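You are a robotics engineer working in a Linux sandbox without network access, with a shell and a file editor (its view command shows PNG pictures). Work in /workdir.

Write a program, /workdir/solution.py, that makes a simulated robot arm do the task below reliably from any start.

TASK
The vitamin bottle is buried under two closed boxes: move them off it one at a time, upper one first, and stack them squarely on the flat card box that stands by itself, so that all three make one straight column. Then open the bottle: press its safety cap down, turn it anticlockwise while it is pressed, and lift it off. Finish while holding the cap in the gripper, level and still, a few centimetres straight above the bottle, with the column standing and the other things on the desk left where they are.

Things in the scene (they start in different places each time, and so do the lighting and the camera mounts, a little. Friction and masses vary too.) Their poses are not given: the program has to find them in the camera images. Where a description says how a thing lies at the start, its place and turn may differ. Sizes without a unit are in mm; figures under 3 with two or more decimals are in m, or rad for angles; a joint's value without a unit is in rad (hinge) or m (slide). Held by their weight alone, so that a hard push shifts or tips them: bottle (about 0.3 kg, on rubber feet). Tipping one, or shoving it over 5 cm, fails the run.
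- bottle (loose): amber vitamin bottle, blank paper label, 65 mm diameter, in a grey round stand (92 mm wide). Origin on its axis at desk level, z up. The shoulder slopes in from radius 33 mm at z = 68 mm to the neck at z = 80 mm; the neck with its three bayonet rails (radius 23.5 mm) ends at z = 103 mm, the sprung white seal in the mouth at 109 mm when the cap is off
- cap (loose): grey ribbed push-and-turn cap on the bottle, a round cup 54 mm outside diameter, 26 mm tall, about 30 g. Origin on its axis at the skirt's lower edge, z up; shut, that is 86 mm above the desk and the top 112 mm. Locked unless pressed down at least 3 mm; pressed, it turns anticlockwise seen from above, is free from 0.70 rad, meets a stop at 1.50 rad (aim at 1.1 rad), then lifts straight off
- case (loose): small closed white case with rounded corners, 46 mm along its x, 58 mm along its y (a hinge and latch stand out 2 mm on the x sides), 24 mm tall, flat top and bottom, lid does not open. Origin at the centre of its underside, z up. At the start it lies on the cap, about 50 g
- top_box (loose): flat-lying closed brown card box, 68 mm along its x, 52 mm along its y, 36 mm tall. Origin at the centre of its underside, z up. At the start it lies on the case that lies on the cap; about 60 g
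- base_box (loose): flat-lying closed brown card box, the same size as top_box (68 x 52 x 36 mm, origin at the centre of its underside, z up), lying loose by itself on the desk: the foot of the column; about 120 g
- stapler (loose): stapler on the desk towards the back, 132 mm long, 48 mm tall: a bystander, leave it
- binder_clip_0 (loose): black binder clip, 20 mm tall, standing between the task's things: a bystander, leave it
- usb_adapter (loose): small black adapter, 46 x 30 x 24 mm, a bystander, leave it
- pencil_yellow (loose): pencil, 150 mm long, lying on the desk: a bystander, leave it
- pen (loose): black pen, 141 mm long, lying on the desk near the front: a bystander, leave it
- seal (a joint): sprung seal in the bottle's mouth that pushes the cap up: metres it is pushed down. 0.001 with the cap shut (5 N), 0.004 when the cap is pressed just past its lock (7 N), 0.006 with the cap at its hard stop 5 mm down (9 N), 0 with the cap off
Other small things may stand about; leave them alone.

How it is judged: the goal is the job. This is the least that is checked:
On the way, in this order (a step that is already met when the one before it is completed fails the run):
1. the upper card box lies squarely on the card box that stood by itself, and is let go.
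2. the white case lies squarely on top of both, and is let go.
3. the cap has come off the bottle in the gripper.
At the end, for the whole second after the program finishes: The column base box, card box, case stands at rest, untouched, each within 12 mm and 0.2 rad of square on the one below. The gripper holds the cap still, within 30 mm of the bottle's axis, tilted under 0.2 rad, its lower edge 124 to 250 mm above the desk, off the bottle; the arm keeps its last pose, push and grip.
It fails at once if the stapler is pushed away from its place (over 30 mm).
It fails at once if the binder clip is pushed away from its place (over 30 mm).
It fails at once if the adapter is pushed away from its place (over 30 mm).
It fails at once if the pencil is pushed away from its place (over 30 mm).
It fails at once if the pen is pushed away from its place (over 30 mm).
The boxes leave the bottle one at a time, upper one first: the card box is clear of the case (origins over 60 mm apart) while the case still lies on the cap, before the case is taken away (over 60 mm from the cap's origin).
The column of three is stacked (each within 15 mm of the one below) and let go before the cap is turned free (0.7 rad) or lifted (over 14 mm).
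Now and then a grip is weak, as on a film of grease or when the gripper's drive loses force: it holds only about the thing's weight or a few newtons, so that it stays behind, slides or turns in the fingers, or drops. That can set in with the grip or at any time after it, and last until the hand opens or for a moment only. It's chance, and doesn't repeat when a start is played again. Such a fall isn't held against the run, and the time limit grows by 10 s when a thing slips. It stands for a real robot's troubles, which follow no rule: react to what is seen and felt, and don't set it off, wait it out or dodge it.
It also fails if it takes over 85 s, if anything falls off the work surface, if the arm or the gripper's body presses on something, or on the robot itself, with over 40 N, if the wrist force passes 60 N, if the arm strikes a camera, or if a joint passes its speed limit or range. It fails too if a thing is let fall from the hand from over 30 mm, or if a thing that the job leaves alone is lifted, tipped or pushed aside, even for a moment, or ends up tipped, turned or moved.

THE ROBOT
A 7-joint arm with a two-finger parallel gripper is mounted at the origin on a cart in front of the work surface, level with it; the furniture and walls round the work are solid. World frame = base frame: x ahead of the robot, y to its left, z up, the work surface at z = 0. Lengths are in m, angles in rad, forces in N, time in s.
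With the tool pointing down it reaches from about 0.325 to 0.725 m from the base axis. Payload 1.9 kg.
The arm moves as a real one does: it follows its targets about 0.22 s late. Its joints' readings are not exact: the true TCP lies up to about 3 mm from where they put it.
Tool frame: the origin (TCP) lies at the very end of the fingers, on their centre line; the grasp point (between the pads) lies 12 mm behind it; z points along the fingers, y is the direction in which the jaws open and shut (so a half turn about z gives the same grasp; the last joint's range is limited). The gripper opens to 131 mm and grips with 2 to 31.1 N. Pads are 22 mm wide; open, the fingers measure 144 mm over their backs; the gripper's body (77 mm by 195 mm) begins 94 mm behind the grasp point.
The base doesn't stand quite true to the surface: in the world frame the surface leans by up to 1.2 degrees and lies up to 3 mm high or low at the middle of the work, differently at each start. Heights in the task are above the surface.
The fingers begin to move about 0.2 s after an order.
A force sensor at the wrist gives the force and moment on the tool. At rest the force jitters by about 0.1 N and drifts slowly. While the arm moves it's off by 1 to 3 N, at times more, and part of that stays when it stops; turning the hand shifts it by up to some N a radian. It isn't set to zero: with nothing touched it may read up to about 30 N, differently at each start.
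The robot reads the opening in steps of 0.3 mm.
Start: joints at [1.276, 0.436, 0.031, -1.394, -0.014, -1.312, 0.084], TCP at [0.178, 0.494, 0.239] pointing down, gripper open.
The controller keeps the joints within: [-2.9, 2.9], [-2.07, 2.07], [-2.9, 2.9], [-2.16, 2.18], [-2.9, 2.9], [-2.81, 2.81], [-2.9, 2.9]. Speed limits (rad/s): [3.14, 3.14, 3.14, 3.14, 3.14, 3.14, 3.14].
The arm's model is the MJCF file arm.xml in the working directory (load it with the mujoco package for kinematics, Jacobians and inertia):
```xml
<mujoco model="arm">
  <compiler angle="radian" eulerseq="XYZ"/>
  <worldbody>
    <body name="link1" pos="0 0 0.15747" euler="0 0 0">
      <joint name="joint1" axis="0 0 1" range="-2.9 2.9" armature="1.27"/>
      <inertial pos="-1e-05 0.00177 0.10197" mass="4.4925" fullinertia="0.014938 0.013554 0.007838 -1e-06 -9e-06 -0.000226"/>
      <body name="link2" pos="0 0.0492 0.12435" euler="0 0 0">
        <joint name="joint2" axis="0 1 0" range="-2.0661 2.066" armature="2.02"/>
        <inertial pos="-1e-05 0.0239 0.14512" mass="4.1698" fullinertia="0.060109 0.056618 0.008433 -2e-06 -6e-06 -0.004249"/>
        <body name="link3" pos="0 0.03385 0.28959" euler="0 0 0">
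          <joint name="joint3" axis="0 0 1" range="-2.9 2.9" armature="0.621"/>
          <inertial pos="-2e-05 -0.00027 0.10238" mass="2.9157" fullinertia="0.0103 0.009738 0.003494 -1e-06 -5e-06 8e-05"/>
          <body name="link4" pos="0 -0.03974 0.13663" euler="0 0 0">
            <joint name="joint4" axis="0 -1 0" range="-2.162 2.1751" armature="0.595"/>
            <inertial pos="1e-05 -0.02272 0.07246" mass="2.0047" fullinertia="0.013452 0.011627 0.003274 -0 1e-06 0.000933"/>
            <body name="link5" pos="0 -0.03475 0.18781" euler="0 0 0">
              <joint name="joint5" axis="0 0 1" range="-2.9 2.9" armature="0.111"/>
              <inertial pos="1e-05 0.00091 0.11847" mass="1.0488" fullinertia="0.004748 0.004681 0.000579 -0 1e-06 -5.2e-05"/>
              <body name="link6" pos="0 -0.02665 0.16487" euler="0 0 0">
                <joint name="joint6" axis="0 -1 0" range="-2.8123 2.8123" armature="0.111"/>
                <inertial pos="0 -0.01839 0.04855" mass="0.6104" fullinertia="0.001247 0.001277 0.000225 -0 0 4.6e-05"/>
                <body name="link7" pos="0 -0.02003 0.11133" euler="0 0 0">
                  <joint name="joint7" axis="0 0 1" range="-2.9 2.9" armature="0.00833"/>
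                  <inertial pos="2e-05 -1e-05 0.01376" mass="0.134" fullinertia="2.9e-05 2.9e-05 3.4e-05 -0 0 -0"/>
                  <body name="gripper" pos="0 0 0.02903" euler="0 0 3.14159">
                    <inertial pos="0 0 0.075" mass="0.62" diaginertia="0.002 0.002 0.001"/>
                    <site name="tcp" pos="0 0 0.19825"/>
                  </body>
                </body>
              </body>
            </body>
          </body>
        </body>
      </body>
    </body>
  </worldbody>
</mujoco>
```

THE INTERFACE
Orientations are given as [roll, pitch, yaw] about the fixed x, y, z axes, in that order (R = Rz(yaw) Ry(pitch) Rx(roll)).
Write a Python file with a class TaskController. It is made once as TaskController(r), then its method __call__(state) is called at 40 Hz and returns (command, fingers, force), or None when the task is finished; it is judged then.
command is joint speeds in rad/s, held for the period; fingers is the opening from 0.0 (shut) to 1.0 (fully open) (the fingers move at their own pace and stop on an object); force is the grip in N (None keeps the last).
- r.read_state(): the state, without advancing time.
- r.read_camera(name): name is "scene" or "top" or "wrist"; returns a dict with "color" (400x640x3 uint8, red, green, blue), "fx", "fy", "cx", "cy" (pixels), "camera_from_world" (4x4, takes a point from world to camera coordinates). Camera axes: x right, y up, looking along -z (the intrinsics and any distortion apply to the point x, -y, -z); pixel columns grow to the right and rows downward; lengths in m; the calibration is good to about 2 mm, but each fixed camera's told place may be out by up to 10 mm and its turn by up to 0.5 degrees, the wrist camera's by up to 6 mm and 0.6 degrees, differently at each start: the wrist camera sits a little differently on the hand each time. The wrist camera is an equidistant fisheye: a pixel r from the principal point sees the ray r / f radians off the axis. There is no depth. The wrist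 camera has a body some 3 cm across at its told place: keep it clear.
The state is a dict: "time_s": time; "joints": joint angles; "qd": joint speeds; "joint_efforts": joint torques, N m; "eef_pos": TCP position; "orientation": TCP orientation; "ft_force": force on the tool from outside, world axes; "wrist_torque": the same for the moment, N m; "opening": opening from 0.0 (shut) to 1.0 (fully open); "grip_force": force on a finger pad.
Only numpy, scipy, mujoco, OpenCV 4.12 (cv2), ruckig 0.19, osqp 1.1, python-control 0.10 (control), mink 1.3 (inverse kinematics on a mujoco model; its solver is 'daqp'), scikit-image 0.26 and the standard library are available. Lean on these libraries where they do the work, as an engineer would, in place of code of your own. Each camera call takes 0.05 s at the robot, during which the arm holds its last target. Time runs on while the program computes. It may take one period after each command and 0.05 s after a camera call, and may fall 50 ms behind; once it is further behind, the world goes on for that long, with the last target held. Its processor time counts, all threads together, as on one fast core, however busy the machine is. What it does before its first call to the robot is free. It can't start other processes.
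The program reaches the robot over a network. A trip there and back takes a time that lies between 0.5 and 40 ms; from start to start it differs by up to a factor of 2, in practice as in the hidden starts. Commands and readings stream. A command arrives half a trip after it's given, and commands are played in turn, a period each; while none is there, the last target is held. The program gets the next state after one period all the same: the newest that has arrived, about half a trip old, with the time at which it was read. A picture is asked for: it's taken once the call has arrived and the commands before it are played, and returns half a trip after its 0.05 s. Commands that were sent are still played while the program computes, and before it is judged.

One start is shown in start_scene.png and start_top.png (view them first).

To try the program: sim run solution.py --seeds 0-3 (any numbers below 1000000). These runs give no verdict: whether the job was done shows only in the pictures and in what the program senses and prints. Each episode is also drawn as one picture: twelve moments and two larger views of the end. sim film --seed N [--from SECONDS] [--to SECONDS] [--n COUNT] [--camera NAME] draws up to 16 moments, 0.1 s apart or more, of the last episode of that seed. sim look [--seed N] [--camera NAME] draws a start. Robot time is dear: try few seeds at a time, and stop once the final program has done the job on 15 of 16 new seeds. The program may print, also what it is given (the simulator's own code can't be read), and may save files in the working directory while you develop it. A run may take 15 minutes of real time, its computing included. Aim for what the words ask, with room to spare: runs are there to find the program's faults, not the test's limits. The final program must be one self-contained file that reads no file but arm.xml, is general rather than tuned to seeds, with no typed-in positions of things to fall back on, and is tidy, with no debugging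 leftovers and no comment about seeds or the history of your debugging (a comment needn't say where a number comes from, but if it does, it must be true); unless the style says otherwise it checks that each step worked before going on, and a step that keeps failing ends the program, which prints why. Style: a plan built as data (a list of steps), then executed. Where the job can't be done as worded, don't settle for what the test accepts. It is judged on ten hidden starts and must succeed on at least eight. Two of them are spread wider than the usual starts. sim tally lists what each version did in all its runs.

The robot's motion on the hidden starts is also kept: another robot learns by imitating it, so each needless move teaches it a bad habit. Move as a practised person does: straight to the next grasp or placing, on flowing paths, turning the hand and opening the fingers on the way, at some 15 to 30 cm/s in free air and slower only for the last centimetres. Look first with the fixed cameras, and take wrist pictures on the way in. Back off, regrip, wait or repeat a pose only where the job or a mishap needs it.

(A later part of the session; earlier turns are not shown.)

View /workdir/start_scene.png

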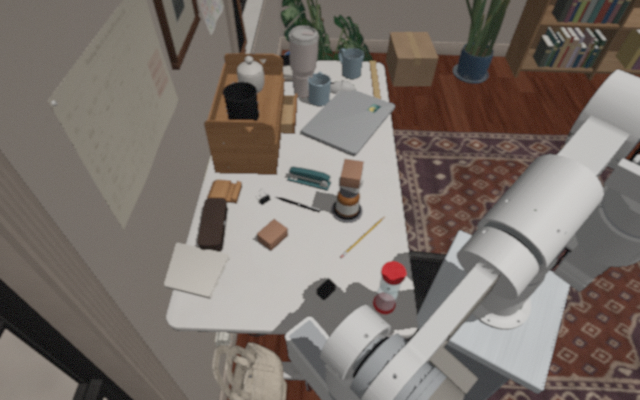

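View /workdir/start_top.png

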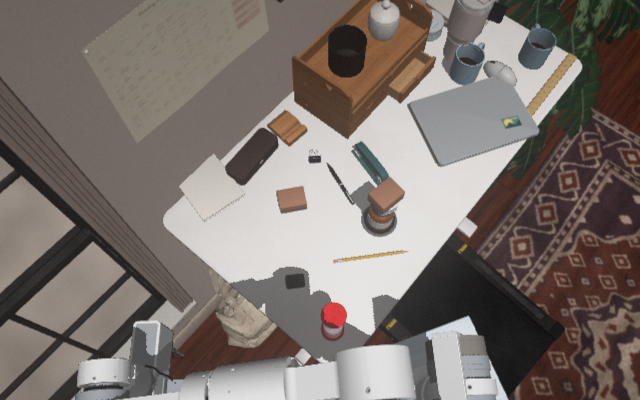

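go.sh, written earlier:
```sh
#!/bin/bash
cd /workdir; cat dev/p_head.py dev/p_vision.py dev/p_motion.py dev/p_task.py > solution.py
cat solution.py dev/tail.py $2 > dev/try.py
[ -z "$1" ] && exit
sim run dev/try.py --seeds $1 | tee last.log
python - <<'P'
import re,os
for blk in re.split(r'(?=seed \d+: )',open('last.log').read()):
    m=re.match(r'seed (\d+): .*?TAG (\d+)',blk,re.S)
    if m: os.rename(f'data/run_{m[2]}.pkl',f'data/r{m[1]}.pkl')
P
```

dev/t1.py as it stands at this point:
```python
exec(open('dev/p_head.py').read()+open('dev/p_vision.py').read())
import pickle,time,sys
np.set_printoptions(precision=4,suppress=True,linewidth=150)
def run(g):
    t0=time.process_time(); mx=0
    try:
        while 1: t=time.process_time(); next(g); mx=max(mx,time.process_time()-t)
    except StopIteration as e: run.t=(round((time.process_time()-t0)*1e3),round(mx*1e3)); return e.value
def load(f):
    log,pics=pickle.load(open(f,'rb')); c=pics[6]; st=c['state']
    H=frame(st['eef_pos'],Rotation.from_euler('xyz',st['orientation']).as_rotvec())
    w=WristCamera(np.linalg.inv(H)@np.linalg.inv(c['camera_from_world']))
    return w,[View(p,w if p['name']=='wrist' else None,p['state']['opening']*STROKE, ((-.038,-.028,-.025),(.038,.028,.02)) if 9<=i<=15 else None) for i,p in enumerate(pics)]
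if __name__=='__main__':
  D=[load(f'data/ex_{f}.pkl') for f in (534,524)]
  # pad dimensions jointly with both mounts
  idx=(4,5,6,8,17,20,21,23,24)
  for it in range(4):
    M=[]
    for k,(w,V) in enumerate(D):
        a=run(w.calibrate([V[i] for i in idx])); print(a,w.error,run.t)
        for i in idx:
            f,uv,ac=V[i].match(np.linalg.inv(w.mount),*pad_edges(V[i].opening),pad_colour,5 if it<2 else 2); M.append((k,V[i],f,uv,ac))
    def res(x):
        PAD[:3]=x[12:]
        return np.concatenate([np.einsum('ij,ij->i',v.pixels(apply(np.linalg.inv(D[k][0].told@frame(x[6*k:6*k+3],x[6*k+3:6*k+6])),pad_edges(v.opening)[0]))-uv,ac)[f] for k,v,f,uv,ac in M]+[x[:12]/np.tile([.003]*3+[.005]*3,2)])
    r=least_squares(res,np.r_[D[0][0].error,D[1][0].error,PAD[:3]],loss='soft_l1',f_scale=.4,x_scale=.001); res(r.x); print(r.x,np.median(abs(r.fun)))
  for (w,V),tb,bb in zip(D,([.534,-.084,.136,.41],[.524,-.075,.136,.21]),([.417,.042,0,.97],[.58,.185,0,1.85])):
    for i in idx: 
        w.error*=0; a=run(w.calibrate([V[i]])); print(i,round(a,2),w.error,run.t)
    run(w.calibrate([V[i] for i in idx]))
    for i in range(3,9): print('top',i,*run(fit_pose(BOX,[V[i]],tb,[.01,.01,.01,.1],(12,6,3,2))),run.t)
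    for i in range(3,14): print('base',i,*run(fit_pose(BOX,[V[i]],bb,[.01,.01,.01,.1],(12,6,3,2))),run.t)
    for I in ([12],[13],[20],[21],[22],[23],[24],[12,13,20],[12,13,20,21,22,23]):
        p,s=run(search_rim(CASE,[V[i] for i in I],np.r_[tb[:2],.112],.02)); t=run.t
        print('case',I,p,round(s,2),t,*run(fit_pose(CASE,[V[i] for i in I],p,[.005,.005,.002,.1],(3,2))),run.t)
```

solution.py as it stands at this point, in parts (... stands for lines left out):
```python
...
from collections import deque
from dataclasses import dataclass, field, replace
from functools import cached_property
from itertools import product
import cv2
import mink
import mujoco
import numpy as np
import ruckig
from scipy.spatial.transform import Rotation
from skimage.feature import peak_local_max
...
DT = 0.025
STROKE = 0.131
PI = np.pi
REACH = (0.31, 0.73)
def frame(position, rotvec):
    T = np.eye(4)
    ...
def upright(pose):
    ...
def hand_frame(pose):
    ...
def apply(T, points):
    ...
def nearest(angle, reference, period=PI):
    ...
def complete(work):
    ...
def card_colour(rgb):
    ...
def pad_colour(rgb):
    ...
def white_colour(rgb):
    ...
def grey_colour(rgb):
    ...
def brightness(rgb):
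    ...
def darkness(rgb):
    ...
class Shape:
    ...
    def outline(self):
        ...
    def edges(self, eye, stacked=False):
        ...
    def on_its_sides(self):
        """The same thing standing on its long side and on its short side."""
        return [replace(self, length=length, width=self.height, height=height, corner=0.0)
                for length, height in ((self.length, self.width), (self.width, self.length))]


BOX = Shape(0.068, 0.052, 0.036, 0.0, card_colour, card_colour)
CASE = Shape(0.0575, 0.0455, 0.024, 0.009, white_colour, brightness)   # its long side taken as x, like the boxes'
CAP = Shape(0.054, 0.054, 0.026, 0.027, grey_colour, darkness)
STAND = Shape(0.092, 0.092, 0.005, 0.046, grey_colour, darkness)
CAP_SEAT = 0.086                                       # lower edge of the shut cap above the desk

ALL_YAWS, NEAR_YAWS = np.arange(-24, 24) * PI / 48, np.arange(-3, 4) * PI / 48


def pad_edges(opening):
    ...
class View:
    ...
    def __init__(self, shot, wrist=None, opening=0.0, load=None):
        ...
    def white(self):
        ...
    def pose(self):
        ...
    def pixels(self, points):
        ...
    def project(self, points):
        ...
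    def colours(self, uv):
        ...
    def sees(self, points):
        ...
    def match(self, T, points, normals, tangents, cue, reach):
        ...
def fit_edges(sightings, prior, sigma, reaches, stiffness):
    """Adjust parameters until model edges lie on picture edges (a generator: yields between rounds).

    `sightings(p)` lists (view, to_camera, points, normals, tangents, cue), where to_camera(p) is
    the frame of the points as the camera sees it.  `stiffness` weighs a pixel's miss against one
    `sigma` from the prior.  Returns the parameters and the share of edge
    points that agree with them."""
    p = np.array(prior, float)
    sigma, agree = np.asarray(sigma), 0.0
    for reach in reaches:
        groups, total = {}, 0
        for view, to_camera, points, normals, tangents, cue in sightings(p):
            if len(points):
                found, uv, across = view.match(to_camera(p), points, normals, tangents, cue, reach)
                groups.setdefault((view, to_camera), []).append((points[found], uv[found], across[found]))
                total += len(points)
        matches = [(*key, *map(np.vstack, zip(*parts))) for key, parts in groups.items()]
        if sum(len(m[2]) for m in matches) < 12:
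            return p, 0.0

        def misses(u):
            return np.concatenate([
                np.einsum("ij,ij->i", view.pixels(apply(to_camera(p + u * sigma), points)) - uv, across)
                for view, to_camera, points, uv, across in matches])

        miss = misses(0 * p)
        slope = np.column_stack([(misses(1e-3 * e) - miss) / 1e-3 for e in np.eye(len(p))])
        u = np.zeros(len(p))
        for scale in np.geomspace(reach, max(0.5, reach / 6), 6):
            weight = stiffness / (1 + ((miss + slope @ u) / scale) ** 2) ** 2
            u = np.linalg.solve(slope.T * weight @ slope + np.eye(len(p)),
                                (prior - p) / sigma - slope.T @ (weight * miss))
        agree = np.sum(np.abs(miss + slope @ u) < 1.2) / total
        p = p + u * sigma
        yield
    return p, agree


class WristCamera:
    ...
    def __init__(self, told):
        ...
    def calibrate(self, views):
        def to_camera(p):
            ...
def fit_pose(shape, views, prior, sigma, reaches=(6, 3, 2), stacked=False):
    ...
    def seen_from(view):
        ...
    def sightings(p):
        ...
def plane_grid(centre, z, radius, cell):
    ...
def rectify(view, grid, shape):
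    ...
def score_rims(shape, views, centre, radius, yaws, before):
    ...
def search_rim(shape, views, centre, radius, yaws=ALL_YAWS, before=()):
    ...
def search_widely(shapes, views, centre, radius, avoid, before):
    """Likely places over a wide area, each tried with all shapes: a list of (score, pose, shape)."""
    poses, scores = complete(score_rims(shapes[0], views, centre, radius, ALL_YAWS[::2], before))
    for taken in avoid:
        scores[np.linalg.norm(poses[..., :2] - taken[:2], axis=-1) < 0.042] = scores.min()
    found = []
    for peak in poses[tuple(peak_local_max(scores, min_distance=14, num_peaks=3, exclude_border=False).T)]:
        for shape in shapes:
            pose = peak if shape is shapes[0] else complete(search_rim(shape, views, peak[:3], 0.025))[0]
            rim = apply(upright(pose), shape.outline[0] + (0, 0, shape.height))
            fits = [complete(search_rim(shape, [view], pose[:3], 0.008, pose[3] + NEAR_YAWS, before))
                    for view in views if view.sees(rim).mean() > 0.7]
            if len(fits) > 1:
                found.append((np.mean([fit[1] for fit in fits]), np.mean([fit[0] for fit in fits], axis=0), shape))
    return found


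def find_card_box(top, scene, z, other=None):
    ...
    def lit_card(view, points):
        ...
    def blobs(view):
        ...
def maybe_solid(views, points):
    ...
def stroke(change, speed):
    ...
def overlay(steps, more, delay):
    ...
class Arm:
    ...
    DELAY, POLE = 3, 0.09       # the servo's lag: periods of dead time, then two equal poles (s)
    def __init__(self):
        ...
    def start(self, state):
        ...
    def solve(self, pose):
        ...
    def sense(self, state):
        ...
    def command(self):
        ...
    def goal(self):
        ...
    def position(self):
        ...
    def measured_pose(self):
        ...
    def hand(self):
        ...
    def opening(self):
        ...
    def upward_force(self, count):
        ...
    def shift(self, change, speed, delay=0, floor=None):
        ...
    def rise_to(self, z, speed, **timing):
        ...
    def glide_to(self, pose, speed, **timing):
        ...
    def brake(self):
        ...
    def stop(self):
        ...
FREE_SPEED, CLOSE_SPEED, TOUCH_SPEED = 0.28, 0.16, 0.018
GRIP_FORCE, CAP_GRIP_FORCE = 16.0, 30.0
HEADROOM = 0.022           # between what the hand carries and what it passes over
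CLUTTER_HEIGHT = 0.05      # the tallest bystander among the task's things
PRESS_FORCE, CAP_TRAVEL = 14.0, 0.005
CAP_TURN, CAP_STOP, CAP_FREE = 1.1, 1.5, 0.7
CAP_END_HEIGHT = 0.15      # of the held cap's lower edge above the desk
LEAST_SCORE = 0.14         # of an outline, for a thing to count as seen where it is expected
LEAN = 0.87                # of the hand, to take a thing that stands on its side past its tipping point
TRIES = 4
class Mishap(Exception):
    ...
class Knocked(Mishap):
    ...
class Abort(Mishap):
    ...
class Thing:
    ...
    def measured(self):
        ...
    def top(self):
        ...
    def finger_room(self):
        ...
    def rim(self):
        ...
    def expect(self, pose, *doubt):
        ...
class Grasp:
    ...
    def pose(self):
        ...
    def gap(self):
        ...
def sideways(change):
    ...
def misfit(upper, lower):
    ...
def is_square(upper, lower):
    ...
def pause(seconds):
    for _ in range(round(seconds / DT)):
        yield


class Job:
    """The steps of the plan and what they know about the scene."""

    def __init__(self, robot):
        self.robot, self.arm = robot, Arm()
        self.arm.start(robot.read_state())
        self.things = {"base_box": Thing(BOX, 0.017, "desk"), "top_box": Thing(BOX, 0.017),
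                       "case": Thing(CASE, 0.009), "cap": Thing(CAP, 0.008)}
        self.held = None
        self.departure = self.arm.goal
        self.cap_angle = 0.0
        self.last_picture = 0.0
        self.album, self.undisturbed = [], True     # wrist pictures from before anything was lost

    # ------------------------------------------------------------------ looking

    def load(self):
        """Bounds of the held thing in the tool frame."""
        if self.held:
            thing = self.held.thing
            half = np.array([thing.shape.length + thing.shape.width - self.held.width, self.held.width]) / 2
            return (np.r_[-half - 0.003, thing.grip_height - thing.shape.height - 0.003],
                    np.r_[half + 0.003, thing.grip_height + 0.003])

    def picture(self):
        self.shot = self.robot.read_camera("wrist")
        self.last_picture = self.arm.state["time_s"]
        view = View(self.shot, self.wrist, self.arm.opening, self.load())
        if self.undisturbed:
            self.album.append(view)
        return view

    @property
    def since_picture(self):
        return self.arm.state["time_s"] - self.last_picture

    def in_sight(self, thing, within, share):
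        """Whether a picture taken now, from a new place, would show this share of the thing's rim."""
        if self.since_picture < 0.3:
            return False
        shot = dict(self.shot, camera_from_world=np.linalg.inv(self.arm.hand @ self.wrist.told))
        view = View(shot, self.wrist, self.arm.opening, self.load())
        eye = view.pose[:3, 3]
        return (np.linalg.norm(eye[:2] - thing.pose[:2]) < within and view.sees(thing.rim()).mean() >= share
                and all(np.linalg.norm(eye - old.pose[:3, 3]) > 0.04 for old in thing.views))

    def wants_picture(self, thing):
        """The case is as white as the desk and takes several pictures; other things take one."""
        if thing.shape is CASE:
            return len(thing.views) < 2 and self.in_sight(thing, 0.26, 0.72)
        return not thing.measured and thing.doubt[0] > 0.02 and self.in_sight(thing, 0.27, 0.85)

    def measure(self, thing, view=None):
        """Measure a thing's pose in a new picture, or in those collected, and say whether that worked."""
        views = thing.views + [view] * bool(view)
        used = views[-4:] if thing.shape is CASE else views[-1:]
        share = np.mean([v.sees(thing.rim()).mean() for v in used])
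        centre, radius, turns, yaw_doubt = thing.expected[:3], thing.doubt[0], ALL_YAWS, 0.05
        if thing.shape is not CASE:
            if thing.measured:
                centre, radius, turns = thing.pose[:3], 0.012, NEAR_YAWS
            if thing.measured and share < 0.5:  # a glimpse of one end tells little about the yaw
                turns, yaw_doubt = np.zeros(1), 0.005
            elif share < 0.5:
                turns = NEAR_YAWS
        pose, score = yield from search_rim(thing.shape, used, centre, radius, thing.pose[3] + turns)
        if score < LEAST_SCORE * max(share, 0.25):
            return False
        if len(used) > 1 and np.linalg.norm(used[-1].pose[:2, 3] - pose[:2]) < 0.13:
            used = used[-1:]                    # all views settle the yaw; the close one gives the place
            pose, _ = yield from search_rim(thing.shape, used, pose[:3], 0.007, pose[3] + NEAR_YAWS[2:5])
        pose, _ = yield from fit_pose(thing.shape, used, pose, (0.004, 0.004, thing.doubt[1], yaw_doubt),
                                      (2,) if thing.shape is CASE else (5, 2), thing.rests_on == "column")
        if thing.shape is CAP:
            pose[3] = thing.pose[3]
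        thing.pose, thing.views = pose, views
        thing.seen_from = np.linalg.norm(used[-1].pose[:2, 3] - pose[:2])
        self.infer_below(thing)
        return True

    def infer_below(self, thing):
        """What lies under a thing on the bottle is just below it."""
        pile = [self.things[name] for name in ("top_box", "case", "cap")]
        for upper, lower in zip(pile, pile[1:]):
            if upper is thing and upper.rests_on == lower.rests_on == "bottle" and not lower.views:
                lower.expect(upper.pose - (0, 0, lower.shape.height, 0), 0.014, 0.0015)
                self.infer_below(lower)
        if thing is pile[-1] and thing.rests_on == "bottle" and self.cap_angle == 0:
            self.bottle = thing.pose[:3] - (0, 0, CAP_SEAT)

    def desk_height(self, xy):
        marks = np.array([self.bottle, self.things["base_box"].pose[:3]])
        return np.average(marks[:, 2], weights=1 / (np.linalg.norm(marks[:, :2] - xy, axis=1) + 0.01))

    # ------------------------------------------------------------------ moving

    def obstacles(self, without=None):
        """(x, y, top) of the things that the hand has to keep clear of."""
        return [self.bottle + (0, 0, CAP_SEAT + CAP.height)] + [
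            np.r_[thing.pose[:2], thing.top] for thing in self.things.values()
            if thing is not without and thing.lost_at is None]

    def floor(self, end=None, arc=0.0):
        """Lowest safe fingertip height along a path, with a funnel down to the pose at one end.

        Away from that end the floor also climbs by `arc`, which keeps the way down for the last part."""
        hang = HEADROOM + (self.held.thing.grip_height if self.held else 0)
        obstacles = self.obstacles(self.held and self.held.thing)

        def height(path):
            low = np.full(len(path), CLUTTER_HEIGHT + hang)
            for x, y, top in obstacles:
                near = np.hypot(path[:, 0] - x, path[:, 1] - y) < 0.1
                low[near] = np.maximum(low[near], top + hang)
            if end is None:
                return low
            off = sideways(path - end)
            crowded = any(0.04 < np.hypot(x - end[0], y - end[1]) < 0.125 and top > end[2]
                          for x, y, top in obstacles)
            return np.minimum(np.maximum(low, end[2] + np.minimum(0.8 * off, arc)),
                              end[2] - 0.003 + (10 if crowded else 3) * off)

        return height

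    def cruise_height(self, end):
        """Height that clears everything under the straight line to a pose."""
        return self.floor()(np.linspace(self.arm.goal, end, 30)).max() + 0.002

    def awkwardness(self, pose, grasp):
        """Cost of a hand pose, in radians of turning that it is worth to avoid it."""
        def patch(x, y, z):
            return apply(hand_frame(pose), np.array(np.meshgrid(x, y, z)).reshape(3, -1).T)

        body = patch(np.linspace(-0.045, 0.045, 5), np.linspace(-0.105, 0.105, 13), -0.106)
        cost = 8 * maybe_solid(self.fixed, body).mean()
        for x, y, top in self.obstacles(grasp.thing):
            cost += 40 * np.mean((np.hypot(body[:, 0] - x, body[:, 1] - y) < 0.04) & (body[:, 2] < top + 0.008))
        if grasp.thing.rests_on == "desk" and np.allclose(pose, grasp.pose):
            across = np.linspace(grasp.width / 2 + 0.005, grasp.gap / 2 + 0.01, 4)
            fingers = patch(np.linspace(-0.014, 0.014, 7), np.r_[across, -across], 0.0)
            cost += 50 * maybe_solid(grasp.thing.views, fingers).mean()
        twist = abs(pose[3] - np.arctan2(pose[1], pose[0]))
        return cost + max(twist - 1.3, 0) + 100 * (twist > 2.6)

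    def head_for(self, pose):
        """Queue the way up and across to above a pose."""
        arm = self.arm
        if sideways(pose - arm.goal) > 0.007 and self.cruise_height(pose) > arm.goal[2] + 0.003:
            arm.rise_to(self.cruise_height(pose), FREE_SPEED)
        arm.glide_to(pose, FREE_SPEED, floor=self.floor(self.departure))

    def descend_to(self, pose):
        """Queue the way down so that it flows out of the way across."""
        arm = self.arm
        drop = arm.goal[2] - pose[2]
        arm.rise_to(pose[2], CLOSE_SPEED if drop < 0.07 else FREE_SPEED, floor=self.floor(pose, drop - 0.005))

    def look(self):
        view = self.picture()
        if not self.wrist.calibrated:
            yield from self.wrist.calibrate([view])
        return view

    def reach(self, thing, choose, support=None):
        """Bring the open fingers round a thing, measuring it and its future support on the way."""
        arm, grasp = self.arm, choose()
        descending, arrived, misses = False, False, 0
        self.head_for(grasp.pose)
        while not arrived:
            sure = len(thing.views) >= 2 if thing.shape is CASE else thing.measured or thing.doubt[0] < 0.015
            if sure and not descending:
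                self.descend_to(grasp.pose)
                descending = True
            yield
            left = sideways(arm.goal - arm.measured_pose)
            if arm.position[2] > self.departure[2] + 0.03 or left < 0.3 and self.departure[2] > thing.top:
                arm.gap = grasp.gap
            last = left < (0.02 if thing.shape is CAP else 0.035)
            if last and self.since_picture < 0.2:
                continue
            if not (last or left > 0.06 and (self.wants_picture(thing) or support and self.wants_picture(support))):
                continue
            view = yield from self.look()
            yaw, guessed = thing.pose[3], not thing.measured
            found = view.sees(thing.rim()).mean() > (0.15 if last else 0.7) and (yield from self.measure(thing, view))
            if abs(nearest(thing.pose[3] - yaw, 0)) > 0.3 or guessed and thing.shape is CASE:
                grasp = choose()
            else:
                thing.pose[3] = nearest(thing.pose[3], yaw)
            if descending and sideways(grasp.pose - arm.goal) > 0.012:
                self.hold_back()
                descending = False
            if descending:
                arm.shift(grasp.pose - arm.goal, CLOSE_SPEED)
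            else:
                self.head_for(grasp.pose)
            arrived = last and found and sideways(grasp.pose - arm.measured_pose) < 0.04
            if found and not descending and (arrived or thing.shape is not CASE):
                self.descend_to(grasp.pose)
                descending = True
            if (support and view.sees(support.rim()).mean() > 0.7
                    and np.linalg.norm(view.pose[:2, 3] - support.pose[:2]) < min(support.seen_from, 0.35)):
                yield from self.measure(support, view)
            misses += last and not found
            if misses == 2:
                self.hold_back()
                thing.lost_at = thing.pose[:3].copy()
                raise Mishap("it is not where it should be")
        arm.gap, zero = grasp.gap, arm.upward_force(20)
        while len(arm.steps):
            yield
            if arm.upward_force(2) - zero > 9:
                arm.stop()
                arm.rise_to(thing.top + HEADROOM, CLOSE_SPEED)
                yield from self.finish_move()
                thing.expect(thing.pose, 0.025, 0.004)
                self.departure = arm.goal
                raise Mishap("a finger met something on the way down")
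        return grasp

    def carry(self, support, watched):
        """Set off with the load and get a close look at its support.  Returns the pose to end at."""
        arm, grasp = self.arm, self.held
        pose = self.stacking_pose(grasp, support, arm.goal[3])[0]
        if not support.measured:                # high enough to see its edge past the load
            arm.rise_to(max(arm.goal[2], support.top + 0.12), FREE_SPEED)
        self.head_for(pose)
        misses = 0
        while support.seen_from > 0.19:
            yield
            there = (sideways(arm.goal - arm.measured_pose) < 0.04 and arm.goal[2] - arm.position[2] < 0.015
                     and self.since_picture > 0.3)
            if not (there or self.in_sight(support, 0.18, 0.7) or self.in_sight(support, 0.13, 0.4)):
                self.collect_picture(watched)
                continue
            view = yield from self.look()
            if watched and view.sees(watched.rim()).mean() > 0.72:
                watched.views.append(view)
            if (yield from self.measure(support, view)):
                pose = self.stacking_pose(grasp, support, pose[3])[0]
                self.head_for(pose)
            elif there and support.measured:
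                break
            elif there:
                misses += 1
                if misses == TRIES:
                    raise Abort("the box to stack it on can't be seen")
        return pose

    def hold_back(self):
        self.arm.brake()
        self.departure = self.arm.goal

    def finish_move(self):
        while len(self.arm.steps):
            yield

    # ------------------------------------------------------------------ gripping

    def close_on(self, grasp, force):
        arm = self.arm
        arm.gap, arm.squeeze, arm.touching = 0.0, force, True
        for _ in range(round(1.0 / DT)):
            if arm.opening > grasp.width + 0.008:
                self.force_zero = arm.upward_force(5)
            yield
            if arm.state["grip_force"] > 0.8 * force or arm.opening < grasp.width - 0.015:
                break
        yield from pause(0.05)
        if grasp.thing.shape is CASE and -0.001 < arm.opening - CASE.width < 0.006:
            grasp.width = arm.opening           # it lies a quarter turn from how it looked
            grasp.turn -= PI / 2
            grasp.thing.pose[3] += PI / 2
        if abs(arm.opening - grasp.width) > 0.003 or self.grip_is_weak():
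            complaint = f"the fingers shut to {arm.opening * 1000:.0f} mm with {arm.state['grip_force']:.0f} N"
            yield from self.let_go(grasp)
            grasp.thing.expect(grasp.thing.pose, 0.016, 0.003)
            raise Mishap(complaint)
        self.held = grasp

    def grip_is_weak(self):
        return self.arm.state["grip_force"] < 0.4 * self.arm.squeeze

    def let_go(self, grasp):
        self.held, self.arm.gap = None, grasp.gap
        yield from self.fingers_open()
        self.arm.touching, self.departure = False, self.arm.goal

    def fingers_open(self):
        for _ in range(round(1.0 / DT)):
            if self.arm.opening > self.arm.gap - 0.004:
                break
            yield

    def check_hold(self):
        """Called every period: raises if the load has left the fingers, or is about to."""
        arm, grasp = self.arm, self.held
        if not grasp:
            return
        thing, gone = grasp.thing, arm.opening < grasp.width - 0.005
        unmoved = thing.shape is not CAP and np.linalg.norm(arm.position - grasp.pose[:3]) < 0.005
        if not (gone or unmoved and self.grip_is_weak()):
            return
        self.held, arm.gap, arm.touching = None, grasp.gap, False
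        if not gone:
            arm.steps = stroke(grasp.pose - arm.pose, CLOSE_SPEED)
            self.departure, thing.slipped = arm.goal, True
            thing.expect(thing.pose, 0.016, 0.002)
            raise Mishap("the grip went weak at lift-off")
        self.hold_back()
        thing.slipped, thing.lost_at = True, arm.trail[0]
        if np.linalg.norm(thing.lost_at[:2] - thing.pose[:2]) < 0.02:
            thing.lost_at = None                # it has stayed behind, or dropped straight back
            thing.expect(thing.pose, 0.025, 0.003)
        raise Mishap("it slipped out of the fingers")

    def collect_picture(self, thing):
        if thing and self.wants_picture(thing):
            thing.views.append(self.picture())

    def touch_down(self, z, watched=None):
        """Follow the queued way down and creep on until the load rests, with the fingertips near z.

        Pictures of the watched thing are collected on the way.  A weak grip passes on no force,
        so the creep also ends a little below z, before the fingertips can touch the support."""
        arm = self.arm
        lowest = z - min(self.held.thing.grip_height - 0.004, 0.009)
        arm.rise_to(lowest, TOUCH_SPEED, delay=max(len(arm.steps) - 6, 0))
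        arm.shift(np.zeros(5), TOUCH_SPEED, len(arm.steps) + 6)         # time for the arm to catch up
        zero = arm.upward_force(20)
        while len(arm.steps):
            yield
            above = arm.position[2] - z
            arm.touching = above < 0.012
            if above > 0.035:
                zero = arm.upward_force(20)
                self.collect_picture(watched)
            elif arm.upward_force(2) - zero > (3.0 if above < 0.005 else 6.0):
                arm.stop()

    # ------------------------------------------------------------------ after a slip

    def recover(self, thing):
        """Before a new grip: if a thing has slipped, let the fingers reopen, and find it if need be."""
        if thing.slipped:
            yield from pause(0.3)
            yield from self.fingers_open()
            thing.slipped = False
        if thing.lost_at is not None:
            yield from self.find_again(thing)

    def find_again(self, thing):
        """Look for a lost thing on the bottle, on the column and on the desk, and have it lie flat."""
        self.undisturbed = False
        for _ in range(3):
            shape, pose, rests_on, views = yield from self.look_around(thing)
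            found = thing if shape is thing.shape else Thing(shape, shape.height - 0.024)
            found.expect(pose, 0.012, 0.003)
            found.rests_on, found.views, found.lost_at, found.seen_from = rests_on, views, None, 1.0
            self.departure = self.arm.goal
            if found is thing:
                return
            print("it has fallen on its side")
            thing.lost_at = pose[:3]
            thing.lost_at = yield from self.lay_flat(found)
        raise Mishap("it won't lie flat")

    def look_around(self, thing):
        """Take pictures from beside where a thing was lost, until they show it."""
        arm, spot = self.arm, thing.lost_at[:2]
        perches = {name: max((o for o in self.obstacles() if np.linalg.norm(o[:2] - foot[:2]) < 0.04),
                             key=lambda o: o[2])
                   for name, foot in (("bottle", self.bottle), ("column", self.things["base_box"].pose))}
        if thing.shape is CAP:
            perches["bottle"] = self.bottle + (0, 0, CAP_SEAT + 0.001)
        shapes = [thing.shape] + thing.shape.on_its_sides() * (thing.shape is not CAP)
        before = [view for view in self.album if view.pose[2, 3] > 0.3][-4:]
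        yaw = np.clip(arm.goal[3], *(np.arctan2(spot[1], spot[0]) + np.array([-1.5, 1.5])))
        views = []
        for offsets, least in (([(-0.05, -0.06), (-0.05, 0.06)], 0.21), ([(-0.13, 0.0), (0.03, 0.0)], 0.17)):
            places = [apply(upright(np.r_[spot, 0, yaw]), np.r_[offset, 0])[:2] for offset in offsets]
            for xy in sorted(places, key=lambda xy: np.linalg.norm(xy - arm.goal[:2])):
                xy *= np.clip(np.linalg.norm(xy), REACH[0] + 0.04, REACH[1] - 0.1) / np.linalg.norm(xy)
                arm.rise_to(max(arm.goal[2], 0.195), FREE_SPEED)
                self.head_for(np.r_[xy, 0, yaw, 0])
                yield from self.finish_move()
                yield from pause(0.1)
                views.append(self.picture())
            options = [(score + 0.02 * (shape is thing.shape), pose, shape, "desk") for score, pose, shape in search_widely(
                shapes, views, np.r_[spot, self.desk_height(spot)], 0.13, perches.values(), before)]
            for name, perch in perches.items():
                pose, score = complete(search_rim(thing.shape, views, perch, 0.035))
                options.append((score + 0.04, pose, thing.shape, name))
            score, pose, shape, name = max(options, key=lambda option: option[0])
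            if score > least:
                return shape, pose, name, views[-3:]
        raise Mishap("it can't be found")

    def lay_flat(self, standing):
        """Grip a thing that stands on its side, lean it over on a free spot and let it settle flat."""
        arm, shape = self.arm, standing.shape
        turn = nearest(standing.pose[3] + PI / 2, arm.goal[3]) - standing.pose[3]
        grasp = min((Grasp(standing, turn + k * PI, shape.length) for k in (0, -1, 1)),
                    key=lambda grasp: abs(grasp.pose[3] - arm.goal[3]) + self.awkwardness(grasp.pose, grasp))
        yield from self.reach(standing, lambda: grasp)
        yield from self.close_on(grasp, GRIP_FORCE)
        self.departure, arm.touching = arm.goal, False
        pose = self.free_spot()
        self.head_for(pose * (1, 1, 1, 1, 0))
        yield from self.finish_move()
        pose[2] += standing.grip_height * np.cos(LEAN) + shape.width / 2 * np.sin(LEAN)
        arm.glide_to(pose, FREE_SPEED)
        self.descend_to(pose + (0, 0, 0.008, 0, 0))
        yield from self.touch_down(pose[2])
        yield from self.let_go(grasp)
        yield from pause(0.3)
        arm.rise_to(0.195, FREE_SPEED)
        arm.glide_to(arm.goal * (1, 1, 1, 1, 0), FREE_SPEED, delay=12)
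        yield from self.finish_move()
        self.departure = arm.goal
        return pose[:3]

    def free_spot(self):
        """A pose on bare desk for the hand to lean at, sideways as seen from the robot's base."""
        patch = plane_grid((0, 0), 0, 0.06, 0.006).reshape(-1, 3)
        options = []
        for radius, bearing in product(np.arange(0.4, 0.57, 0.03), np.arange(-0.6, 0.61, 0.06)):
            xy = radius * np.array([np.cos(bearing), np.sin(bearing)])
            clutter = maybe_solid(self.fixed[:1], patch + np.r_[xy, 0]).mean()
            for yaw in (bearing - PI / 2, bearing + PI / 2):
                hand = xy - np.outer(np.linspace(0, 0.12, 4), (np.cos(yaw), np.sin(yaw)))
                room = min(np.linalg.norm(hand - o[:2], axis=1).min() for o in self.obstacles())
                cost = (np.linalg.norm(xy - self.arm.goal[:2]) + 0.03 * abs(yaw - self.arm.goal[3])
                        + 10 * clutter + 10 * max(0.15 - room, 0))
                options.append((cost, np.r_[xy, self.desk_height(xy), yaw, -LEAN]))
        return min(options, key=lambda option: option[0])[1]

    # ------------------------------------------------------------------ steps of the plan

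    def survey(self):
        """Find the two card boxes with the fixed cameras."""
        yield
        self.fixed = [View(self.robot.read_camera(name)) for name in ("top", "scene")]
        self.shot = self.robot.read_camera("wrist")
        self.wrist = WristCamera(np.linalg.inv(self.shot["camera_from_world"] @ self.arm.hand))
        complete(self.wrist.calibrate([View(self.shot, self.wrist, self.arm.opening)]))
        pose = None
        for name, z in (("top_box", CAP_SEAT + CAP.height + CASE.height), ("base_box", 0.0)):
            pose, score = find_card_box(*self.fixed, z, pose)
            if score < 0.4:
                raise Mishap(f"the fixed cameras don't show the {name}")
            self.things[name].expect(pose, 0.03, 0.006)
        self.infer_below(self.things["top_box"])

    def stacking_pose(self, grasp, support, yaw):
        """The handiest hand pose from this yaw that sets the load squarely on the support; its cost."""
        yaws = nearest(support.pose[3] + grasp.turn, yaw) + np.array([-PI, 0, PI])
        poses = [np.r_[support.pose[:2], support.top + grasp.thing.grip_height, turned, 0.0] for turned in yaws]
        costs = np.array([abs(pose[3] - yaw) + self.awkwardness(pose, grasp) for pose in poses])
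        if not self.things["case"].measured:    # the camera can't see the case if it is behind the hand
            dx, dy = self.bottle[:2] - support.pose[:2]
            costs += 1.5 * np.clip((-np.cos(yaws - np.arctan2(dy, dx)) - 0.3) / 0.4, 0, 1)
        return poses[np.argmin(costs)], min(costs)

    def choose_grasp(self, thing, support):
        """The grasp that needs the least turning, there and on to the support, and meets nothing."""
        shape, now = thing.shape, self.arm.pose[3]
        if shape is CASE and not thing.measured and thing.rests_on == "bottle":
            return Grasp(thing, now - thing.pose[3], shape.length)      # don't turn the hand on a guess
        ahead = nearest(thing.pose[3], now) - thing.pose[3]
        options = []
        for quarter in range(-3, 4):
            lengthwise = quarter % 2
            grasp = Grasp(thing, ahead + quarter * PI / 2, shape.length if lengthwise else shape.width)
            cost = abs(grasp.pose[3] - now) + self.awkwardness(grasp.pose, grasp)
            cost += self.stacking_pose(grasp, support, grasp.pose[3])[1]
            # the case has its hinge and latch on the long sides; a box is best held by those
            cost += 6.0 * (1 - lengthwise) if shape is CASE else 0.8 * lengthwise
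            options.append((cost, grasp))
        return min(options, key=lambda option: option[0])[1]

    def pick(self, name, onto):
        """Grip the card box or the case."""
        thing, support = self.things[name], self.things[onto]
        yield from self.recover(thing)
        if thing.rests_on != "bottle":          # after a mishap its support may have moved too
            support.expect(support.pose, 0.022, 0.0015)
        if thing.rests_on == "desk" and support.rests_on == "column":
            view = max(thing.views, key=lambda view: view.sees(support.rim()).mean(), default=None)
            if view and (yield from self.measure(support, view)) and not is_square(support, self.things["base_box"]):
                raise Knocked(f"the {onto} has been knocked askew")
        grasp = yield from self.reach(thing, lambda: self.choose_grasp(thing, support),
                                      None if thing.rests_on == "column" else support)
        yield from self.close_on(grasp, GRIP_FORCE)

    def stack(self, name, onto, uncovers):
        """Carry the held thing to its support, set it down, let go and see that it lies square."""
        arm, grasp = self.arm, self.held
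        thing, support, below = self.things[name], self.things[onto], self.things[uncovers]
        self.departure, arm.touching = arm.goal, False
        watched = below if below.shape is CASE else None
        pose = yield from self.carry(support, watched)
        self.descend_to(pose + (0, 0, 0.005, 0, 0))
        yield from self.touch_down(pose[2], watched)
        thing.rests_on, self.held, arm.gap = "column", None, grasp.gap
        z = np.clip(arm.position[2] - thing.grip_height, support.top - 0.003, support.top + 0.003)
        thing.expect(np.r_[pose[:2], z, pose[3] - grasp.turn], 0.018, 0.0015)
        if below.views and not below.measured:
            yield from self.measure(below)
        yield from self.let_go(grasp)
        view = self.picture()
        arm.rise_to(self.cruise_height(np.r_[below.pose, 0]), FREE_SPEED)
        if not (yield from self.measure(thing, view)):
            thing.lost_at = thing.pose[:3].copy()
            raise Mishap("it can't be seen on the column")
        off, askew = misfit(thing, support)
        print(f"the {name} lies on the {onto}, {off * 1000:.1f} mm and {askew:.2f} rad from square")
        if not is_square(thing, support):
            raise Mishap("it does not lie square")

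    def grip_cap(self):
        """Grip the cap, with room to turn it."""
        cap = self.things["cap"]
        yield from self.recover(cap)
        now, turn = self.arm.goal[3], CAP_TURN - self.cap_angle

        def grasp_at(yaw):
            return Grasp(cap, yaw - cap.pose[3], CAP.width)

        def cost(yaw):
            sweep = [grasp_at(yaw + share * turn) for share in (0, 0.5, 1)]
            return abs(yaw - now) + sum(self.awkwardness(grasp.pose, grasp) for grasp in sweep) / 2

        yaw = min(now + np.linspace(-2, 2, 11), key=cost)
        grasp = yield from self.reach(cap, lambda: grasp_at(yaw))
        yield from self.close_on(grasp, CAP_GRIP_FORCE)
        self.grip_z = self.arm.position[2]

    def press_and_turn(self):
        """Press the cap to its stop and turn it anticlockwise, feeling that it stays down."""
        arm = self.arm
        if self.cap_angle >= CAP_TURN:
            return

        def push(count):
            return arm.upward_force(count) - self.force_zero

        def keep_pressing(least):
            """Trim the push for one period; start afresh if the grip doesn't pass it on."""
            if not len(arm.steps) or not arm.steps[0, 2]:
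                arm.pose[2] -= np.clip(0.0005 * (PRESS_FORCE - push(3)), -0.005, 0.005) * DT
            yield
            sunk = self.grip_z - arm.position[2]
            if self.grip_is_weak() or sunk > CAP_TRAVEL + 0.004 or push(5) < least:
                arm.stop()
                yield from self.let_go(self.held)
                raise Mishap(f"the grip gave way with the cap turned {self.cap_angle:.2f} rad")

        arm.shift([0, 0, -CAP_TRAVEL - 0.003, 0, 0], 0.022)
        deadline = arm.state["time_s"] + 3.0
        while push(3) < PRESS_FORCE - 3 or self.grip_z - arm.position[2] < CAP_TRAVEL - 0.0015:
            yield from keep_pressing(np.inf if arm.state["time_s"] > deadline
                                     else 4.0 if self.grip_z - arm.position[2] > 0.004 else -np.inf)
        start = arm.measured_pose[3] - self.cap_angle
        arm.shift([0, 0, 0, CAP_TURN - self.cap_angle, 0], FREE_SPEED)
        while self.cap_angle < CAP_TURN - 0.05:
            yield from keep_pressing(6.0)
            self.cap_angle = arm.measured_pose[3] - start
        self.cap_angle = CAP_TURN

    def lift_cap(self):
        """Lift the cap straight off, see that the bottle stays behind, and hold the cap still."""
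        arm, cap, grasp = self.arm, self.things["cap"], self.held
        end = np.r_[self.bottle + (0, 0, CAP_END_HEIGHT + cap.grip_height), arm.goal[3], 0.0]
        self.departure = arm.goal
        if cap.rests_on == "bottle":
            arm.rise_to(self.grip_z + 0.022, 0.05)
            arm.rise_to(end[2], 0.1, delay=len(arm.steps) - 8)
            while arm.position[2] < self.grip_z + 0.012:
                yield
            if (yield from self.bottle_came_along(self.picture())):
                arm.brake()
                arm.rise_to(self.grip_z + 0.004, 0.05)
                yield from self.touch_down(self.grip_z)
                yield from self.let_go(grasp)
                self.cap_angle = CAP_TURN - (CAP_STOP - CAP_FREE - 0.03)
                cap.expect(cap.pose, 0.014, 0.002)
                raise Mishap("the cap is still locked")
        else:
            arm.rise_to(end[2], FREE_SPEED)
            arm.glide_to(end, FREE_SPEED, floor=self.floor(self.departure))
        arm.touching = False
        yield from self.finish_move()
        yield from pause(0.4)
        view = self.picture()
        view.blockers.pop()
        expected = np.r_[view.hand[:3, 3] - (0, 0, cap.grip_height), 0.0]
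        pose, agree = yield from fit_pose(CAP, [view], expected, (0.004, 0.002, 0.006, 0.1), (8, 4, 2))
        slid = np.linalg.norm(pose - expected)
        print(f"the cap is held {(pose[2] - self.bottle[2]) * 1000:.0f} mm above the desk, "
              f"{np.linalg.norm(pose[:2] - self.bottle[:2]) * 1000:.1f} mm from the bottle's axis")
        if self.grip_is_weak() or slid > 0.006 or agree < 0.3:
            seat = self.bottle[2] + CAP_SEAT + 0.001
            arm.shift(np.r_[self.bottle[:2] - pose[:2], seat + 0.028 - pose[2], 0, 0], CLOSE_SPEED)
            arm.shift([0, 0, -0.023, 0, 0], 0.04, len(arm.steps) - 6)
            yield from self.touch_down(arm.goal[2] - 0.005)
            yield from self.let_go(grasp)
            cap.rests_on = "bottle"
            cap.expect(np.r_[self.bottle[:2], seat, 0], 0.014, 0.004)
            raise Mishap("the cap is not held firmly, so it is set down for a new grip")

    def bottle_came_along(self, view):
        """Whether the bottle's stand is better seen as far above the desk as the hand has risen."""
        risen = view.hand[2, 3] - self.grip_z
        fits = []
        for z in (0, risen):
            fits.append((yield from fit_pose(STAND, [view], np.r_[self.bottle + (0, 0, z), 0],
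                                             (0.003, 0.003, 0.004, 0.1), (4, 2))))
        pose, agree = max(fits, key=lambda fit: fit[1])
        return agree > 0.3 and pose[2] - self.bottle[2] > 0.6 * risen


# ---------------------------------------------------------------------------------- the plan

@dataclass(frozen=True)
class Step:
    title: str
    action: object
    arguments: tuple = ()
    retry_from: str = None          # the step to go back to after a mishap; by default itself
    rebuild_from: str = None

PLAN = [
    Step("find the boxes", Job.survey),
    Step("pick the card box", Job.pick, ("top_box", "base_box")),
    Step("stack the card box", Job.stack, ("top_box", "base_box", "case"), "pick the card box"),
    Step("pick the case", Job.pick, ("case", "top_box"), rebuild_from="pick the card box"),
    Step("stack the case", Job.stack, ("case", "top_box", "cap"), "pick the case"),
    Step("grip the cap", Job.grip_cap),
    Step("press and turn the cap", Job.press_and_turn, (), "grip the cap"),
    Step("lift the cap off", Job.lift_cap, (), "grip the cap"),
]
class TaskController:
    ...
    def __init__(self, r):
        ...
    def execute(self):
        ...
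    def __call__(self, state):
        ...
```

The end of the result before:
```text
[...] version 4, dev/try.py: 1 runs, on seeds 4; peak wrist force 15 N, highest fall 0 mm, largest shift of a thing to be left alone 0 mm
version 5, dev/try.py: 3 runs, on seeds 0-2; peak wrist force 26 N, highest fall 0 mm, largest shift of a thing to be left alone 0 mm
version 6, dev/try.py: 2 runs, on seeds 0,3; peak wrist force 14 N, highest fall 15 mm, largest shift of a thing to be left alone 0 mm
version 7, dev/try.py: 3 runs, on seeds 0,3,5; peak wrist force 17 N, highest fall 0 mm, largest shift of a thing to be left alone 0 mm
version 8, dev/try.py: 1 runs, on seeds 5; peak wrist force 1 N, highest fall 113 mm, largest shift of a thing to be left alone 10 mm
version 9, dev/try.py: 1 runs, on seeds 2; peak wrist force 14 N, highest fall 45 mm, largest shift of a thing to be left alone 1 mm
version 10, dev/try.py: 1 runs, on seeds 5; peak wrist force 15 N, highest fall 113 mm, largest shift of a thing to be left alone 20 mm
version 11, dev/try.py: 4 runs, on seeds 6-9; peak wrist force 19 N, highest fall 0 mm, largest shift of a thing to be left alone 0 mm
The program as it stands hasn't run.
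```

```bash
cd /workdir && python - <<'P'
import re
p='dev/p_task.py'; s=open(p).read()
def rep(a,b):
    global s
    assert s.count(a)==1,a
    s=s.replace(a,b)
rep('''        self.held = None
        self.departure = self.arm.goal
        self.cap_angle = 0.0
        self.last_picture = 0.0
''','''        self.bottle = None                          # its origin
        self.held = None                            # the Grasp, while something is in the fingers
        self.departure = self.arm.goal              # the pose that the present move set out from
        self.force_zero = self.grip_z = None        # force reading and hand height as the fingers closed
        self.cap_angle = 0.0
        self.fixed = self.wrist = None              # the fixed cameras' views; the WristCamera
        self.shot, self.last_picture = None, 0.0
''')
rep('''            if not (last or left > 0.06 and (self.wants_picture(thing) or support and self.wants_picture(support))):
                continue
''','''            if not (last or left > 0.06 and any(map(self.wants_picture, filter(None, (thing, support))))):
                continue
''')
rep('''            found = view.sees(thing.rim()).mean() > (0.15 if last else 0.7) and (yield from self.measure(thing, view))
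''','''            shown = view.sees(thing.rim()).mean() > (0.15 if last else 0.7)
            found = shown and (yield from self.measure(thing, view))
''')
rep('''            options = [(score + 0.02 * (shape is thing.shape), pose, shape, "desk") for score, pose, shape in search_widely(
                shapes, views, np.r_[spot, self.desk_height(spot)], 0.13, perches.values(), before)]
''','''            centre = np.r_[spot, self.desk_height(spot)]
            options = [(score + 0.02 * (shape is thing.shape), pose, shape, "desk") for score, pose, shape
                       in search_widely(shapes, views, centre, 0.13, perches.values(), before)]
''')
rep('''            if view and (yield from self.measure(support, view)) and not is_square(support, self.things["base_box"]):
''','''            seen = view and (yield from self.measure(support, view))
            if seen and not is_square(support, self.things["base_box"]):
''')
rep('''            cost += 40 * np.mean((np.hypot(body[:, 0] - x, body[:, 1] - y) < 0.04) & (body[:, 2] < top + 0.008))
''','''            over = np.hypot(body[:, 0] - x, body[:, 1] - y) < 0.04
            cost += 40 * np.mean(over & (body[:, 2] < top + 0.008))
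''')
rep('''        poses = [np.r_[support.pose[:2], support.top + grasp.thing.grip_height, turned, 0.0] for turned in yaws]
''','''        z = support.top + grasp.thing.grip_height
        poses = [np.r_[support.pose[:2], z, turned, 0.0] for turned in yaws]
''')
rep('''                self.cap_angle = CAP_TURN - (CAP_STOP - CAP_FREE - 0.03)
''','''                # it is short of CAP_FREE, so it can be turned this much further without meeting the stop
                self.cap_angle = CAP_TURN - (CAP_STOP - CAP_FREE - 0.03)
''')
rep('''    rebuild_from: str = None
''','''    rebuild_from: str = None        # the step to go back to if the column has been knocked askew
''')
rep('''        thing.slipped, thing.lost_at = True, arm.trail[0]
''','''        self.album = [view for view in self.album if view.time < arm.state["time_s"] - 0.3]
        thing.slipped, thing.lost_at = True, arm.trail[0]
''') if False else None
open(p,'w').write(s)
p='dev/p_vision.py'; s=open(p).read()
rep('''CASE = Shape(0.0575, 0.0455, 0.024, 0.009, white_colour, brightness)   # its long side taken as x, like the boxes'
''','''CASE = Shape(0.0575, 0.0455, 0.024, 0.009, white_colour, brightness)   # x is taken along its long side
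''')
rep('''                found.append((np.mean([fit[1] for fit in fits]), np.mean([fit[0] for fit in fits], axis=0), shape))
''','''                places, marks = zip(*fits)
                found.append((np.mean(marks), np.mean(places, axis=0), shape))
''')
rep('''    `sigma` from the prior.  Returns the parameters and the share of edge
    points that agree with them."""''','''    `sigma` from the prior.  Returns the parameters and the share of edge points that agree with them."""''')
open(p,'w').write(s)
P
dev/go.sh; awk 'length>112{print FILENAME": "FNR": "length}' solution.py; python -m pyflakes solution.py 2>&1 | head; dev/go.sh 10-11
```

```text
seed 10: ran (19.91 s)
  peaks (forces smoothed over 0.04 s; joint_speed as a share of its limit): {'wrist_N': 14.94, 'joint_speed': 0.5}
  printed:
      1.72 base_box ok=True n=1 score=0.31 agree=0.98 from=0.26 [596.92, 79.99, -1.45, 0.24]
      2.42 top_box ok=True n=1 score=0.33 agree=0.88 from=0.27 [578.1, -163.73, 135.85, 2.77]
      2.63 base_box ok=True n=2 score=0.49 agree=0.98 from=0.11 [599.77, 81.31, -2.07, 0.24]
      3.48 top_box ok=True n=2 score=0.32 agree=0.99 from=0.04 [582.35, -165.01, 133.71, 2.75]
      6.66 case ok=True n=2 score=0.35 agree=0.61 from=0.13 [580.02, -166.89, 109.69, 4.01]
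      7.06 top_box ok=True n=1 score=0.25 agree=0.99 from=0.07 [600.55, 80.04, 34.31, 3.38]
    the top_box lies on the base_box, 1.5 mm and 0.00 rad from square
      8.55 case ok=True n=3 score=0.34 agree=0.45 from=0.06 [581.5, -167.26, 109.7, 4.02]
      12.07 case ok=True n=1 score=0.33 agree=0.55 from=0.08 [600.8, 80.8, 70.45, 3.39]
    the case lies on the top_box, 0.8 mm and 0.01 rad from square
      13.67 cap ok=True n=1 score=0.33 agree=0.70 from=0.06 [580.47, -164.87, 83.46, 4.02]
    the cap is held 149 mm above the desk, 0.9 mm from the bottle's axis
    Done after 18.6 s.
    mount [3.2 2.4 4.7] True
    TAG 822994
seed 11: ran (21.32 s)
  peaks (forces smoothed over 0.04 s; joint_speed as a share of its limit): {'wrist_N': 14.25, 'joint_speed': 0.5}
  printed:
      1.37 base_box ok=True n=1 score=0.23 agree=0.77 from=0.27 [477.24, 133.13, -2.7, -0.05]
      2.48 top_box ok=True n=1 score=0.31 agree=0.86 from=0.27 [575.92, -175.56, 133.95, 0.0]
      2.70 base_box ok=True n=2 score=0.34 agree=0.78 from=0.05 [482.02, 132.5, -3.45, -0.04]
      3.48 top_box ok=True n=2 score=0.43 agree=0.95 from=0.05 [580.0, -172.15, 130.91, 0.0]
      7.20 case ok=True n=2 score=0.43 agree=0.67 from=0.10 [578.15, -168.56, 106.93, -1.31]
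      7.60 top_box ok=True n=1 score=0.48 agree=1.00 from=0.08 [479.81, 132.66, 29.94, -0.04]
    the top_box lies on the base_box, 2.2 mm and 0.00 rad from square
      9.32 case ok=True n=3 score=0.26 agree=0.45 from=0.07 [580.68, -170.53, 106.93, -1.32]
      13.16 case ok=True n=1 score=0.44 agree=0.59 from=0.07 [478.51, 134.84, 63.83, -0.04]
    the case lies on the top_box, 2.5 mm and 0.00 rad from square
      15.05 cap ok=True n=1 score=0.36 agree=0.88 from=0.07 [578.56, -169.85, 81.02, -1.32]
    the cap is held 152 mm above the desk, 0.6 mm from the bottle's axis
    Done after 20.0 s.
    mount [-1.9  3.2  4.4] True
    TAG 142913
seed 10 drawn, picture: /workdir/pics/film_34_10.png
seed 11 drawn, picture: /workdir/pics/film_34_11.png
2 run
```

View /workdir/pics/film_34_11.png

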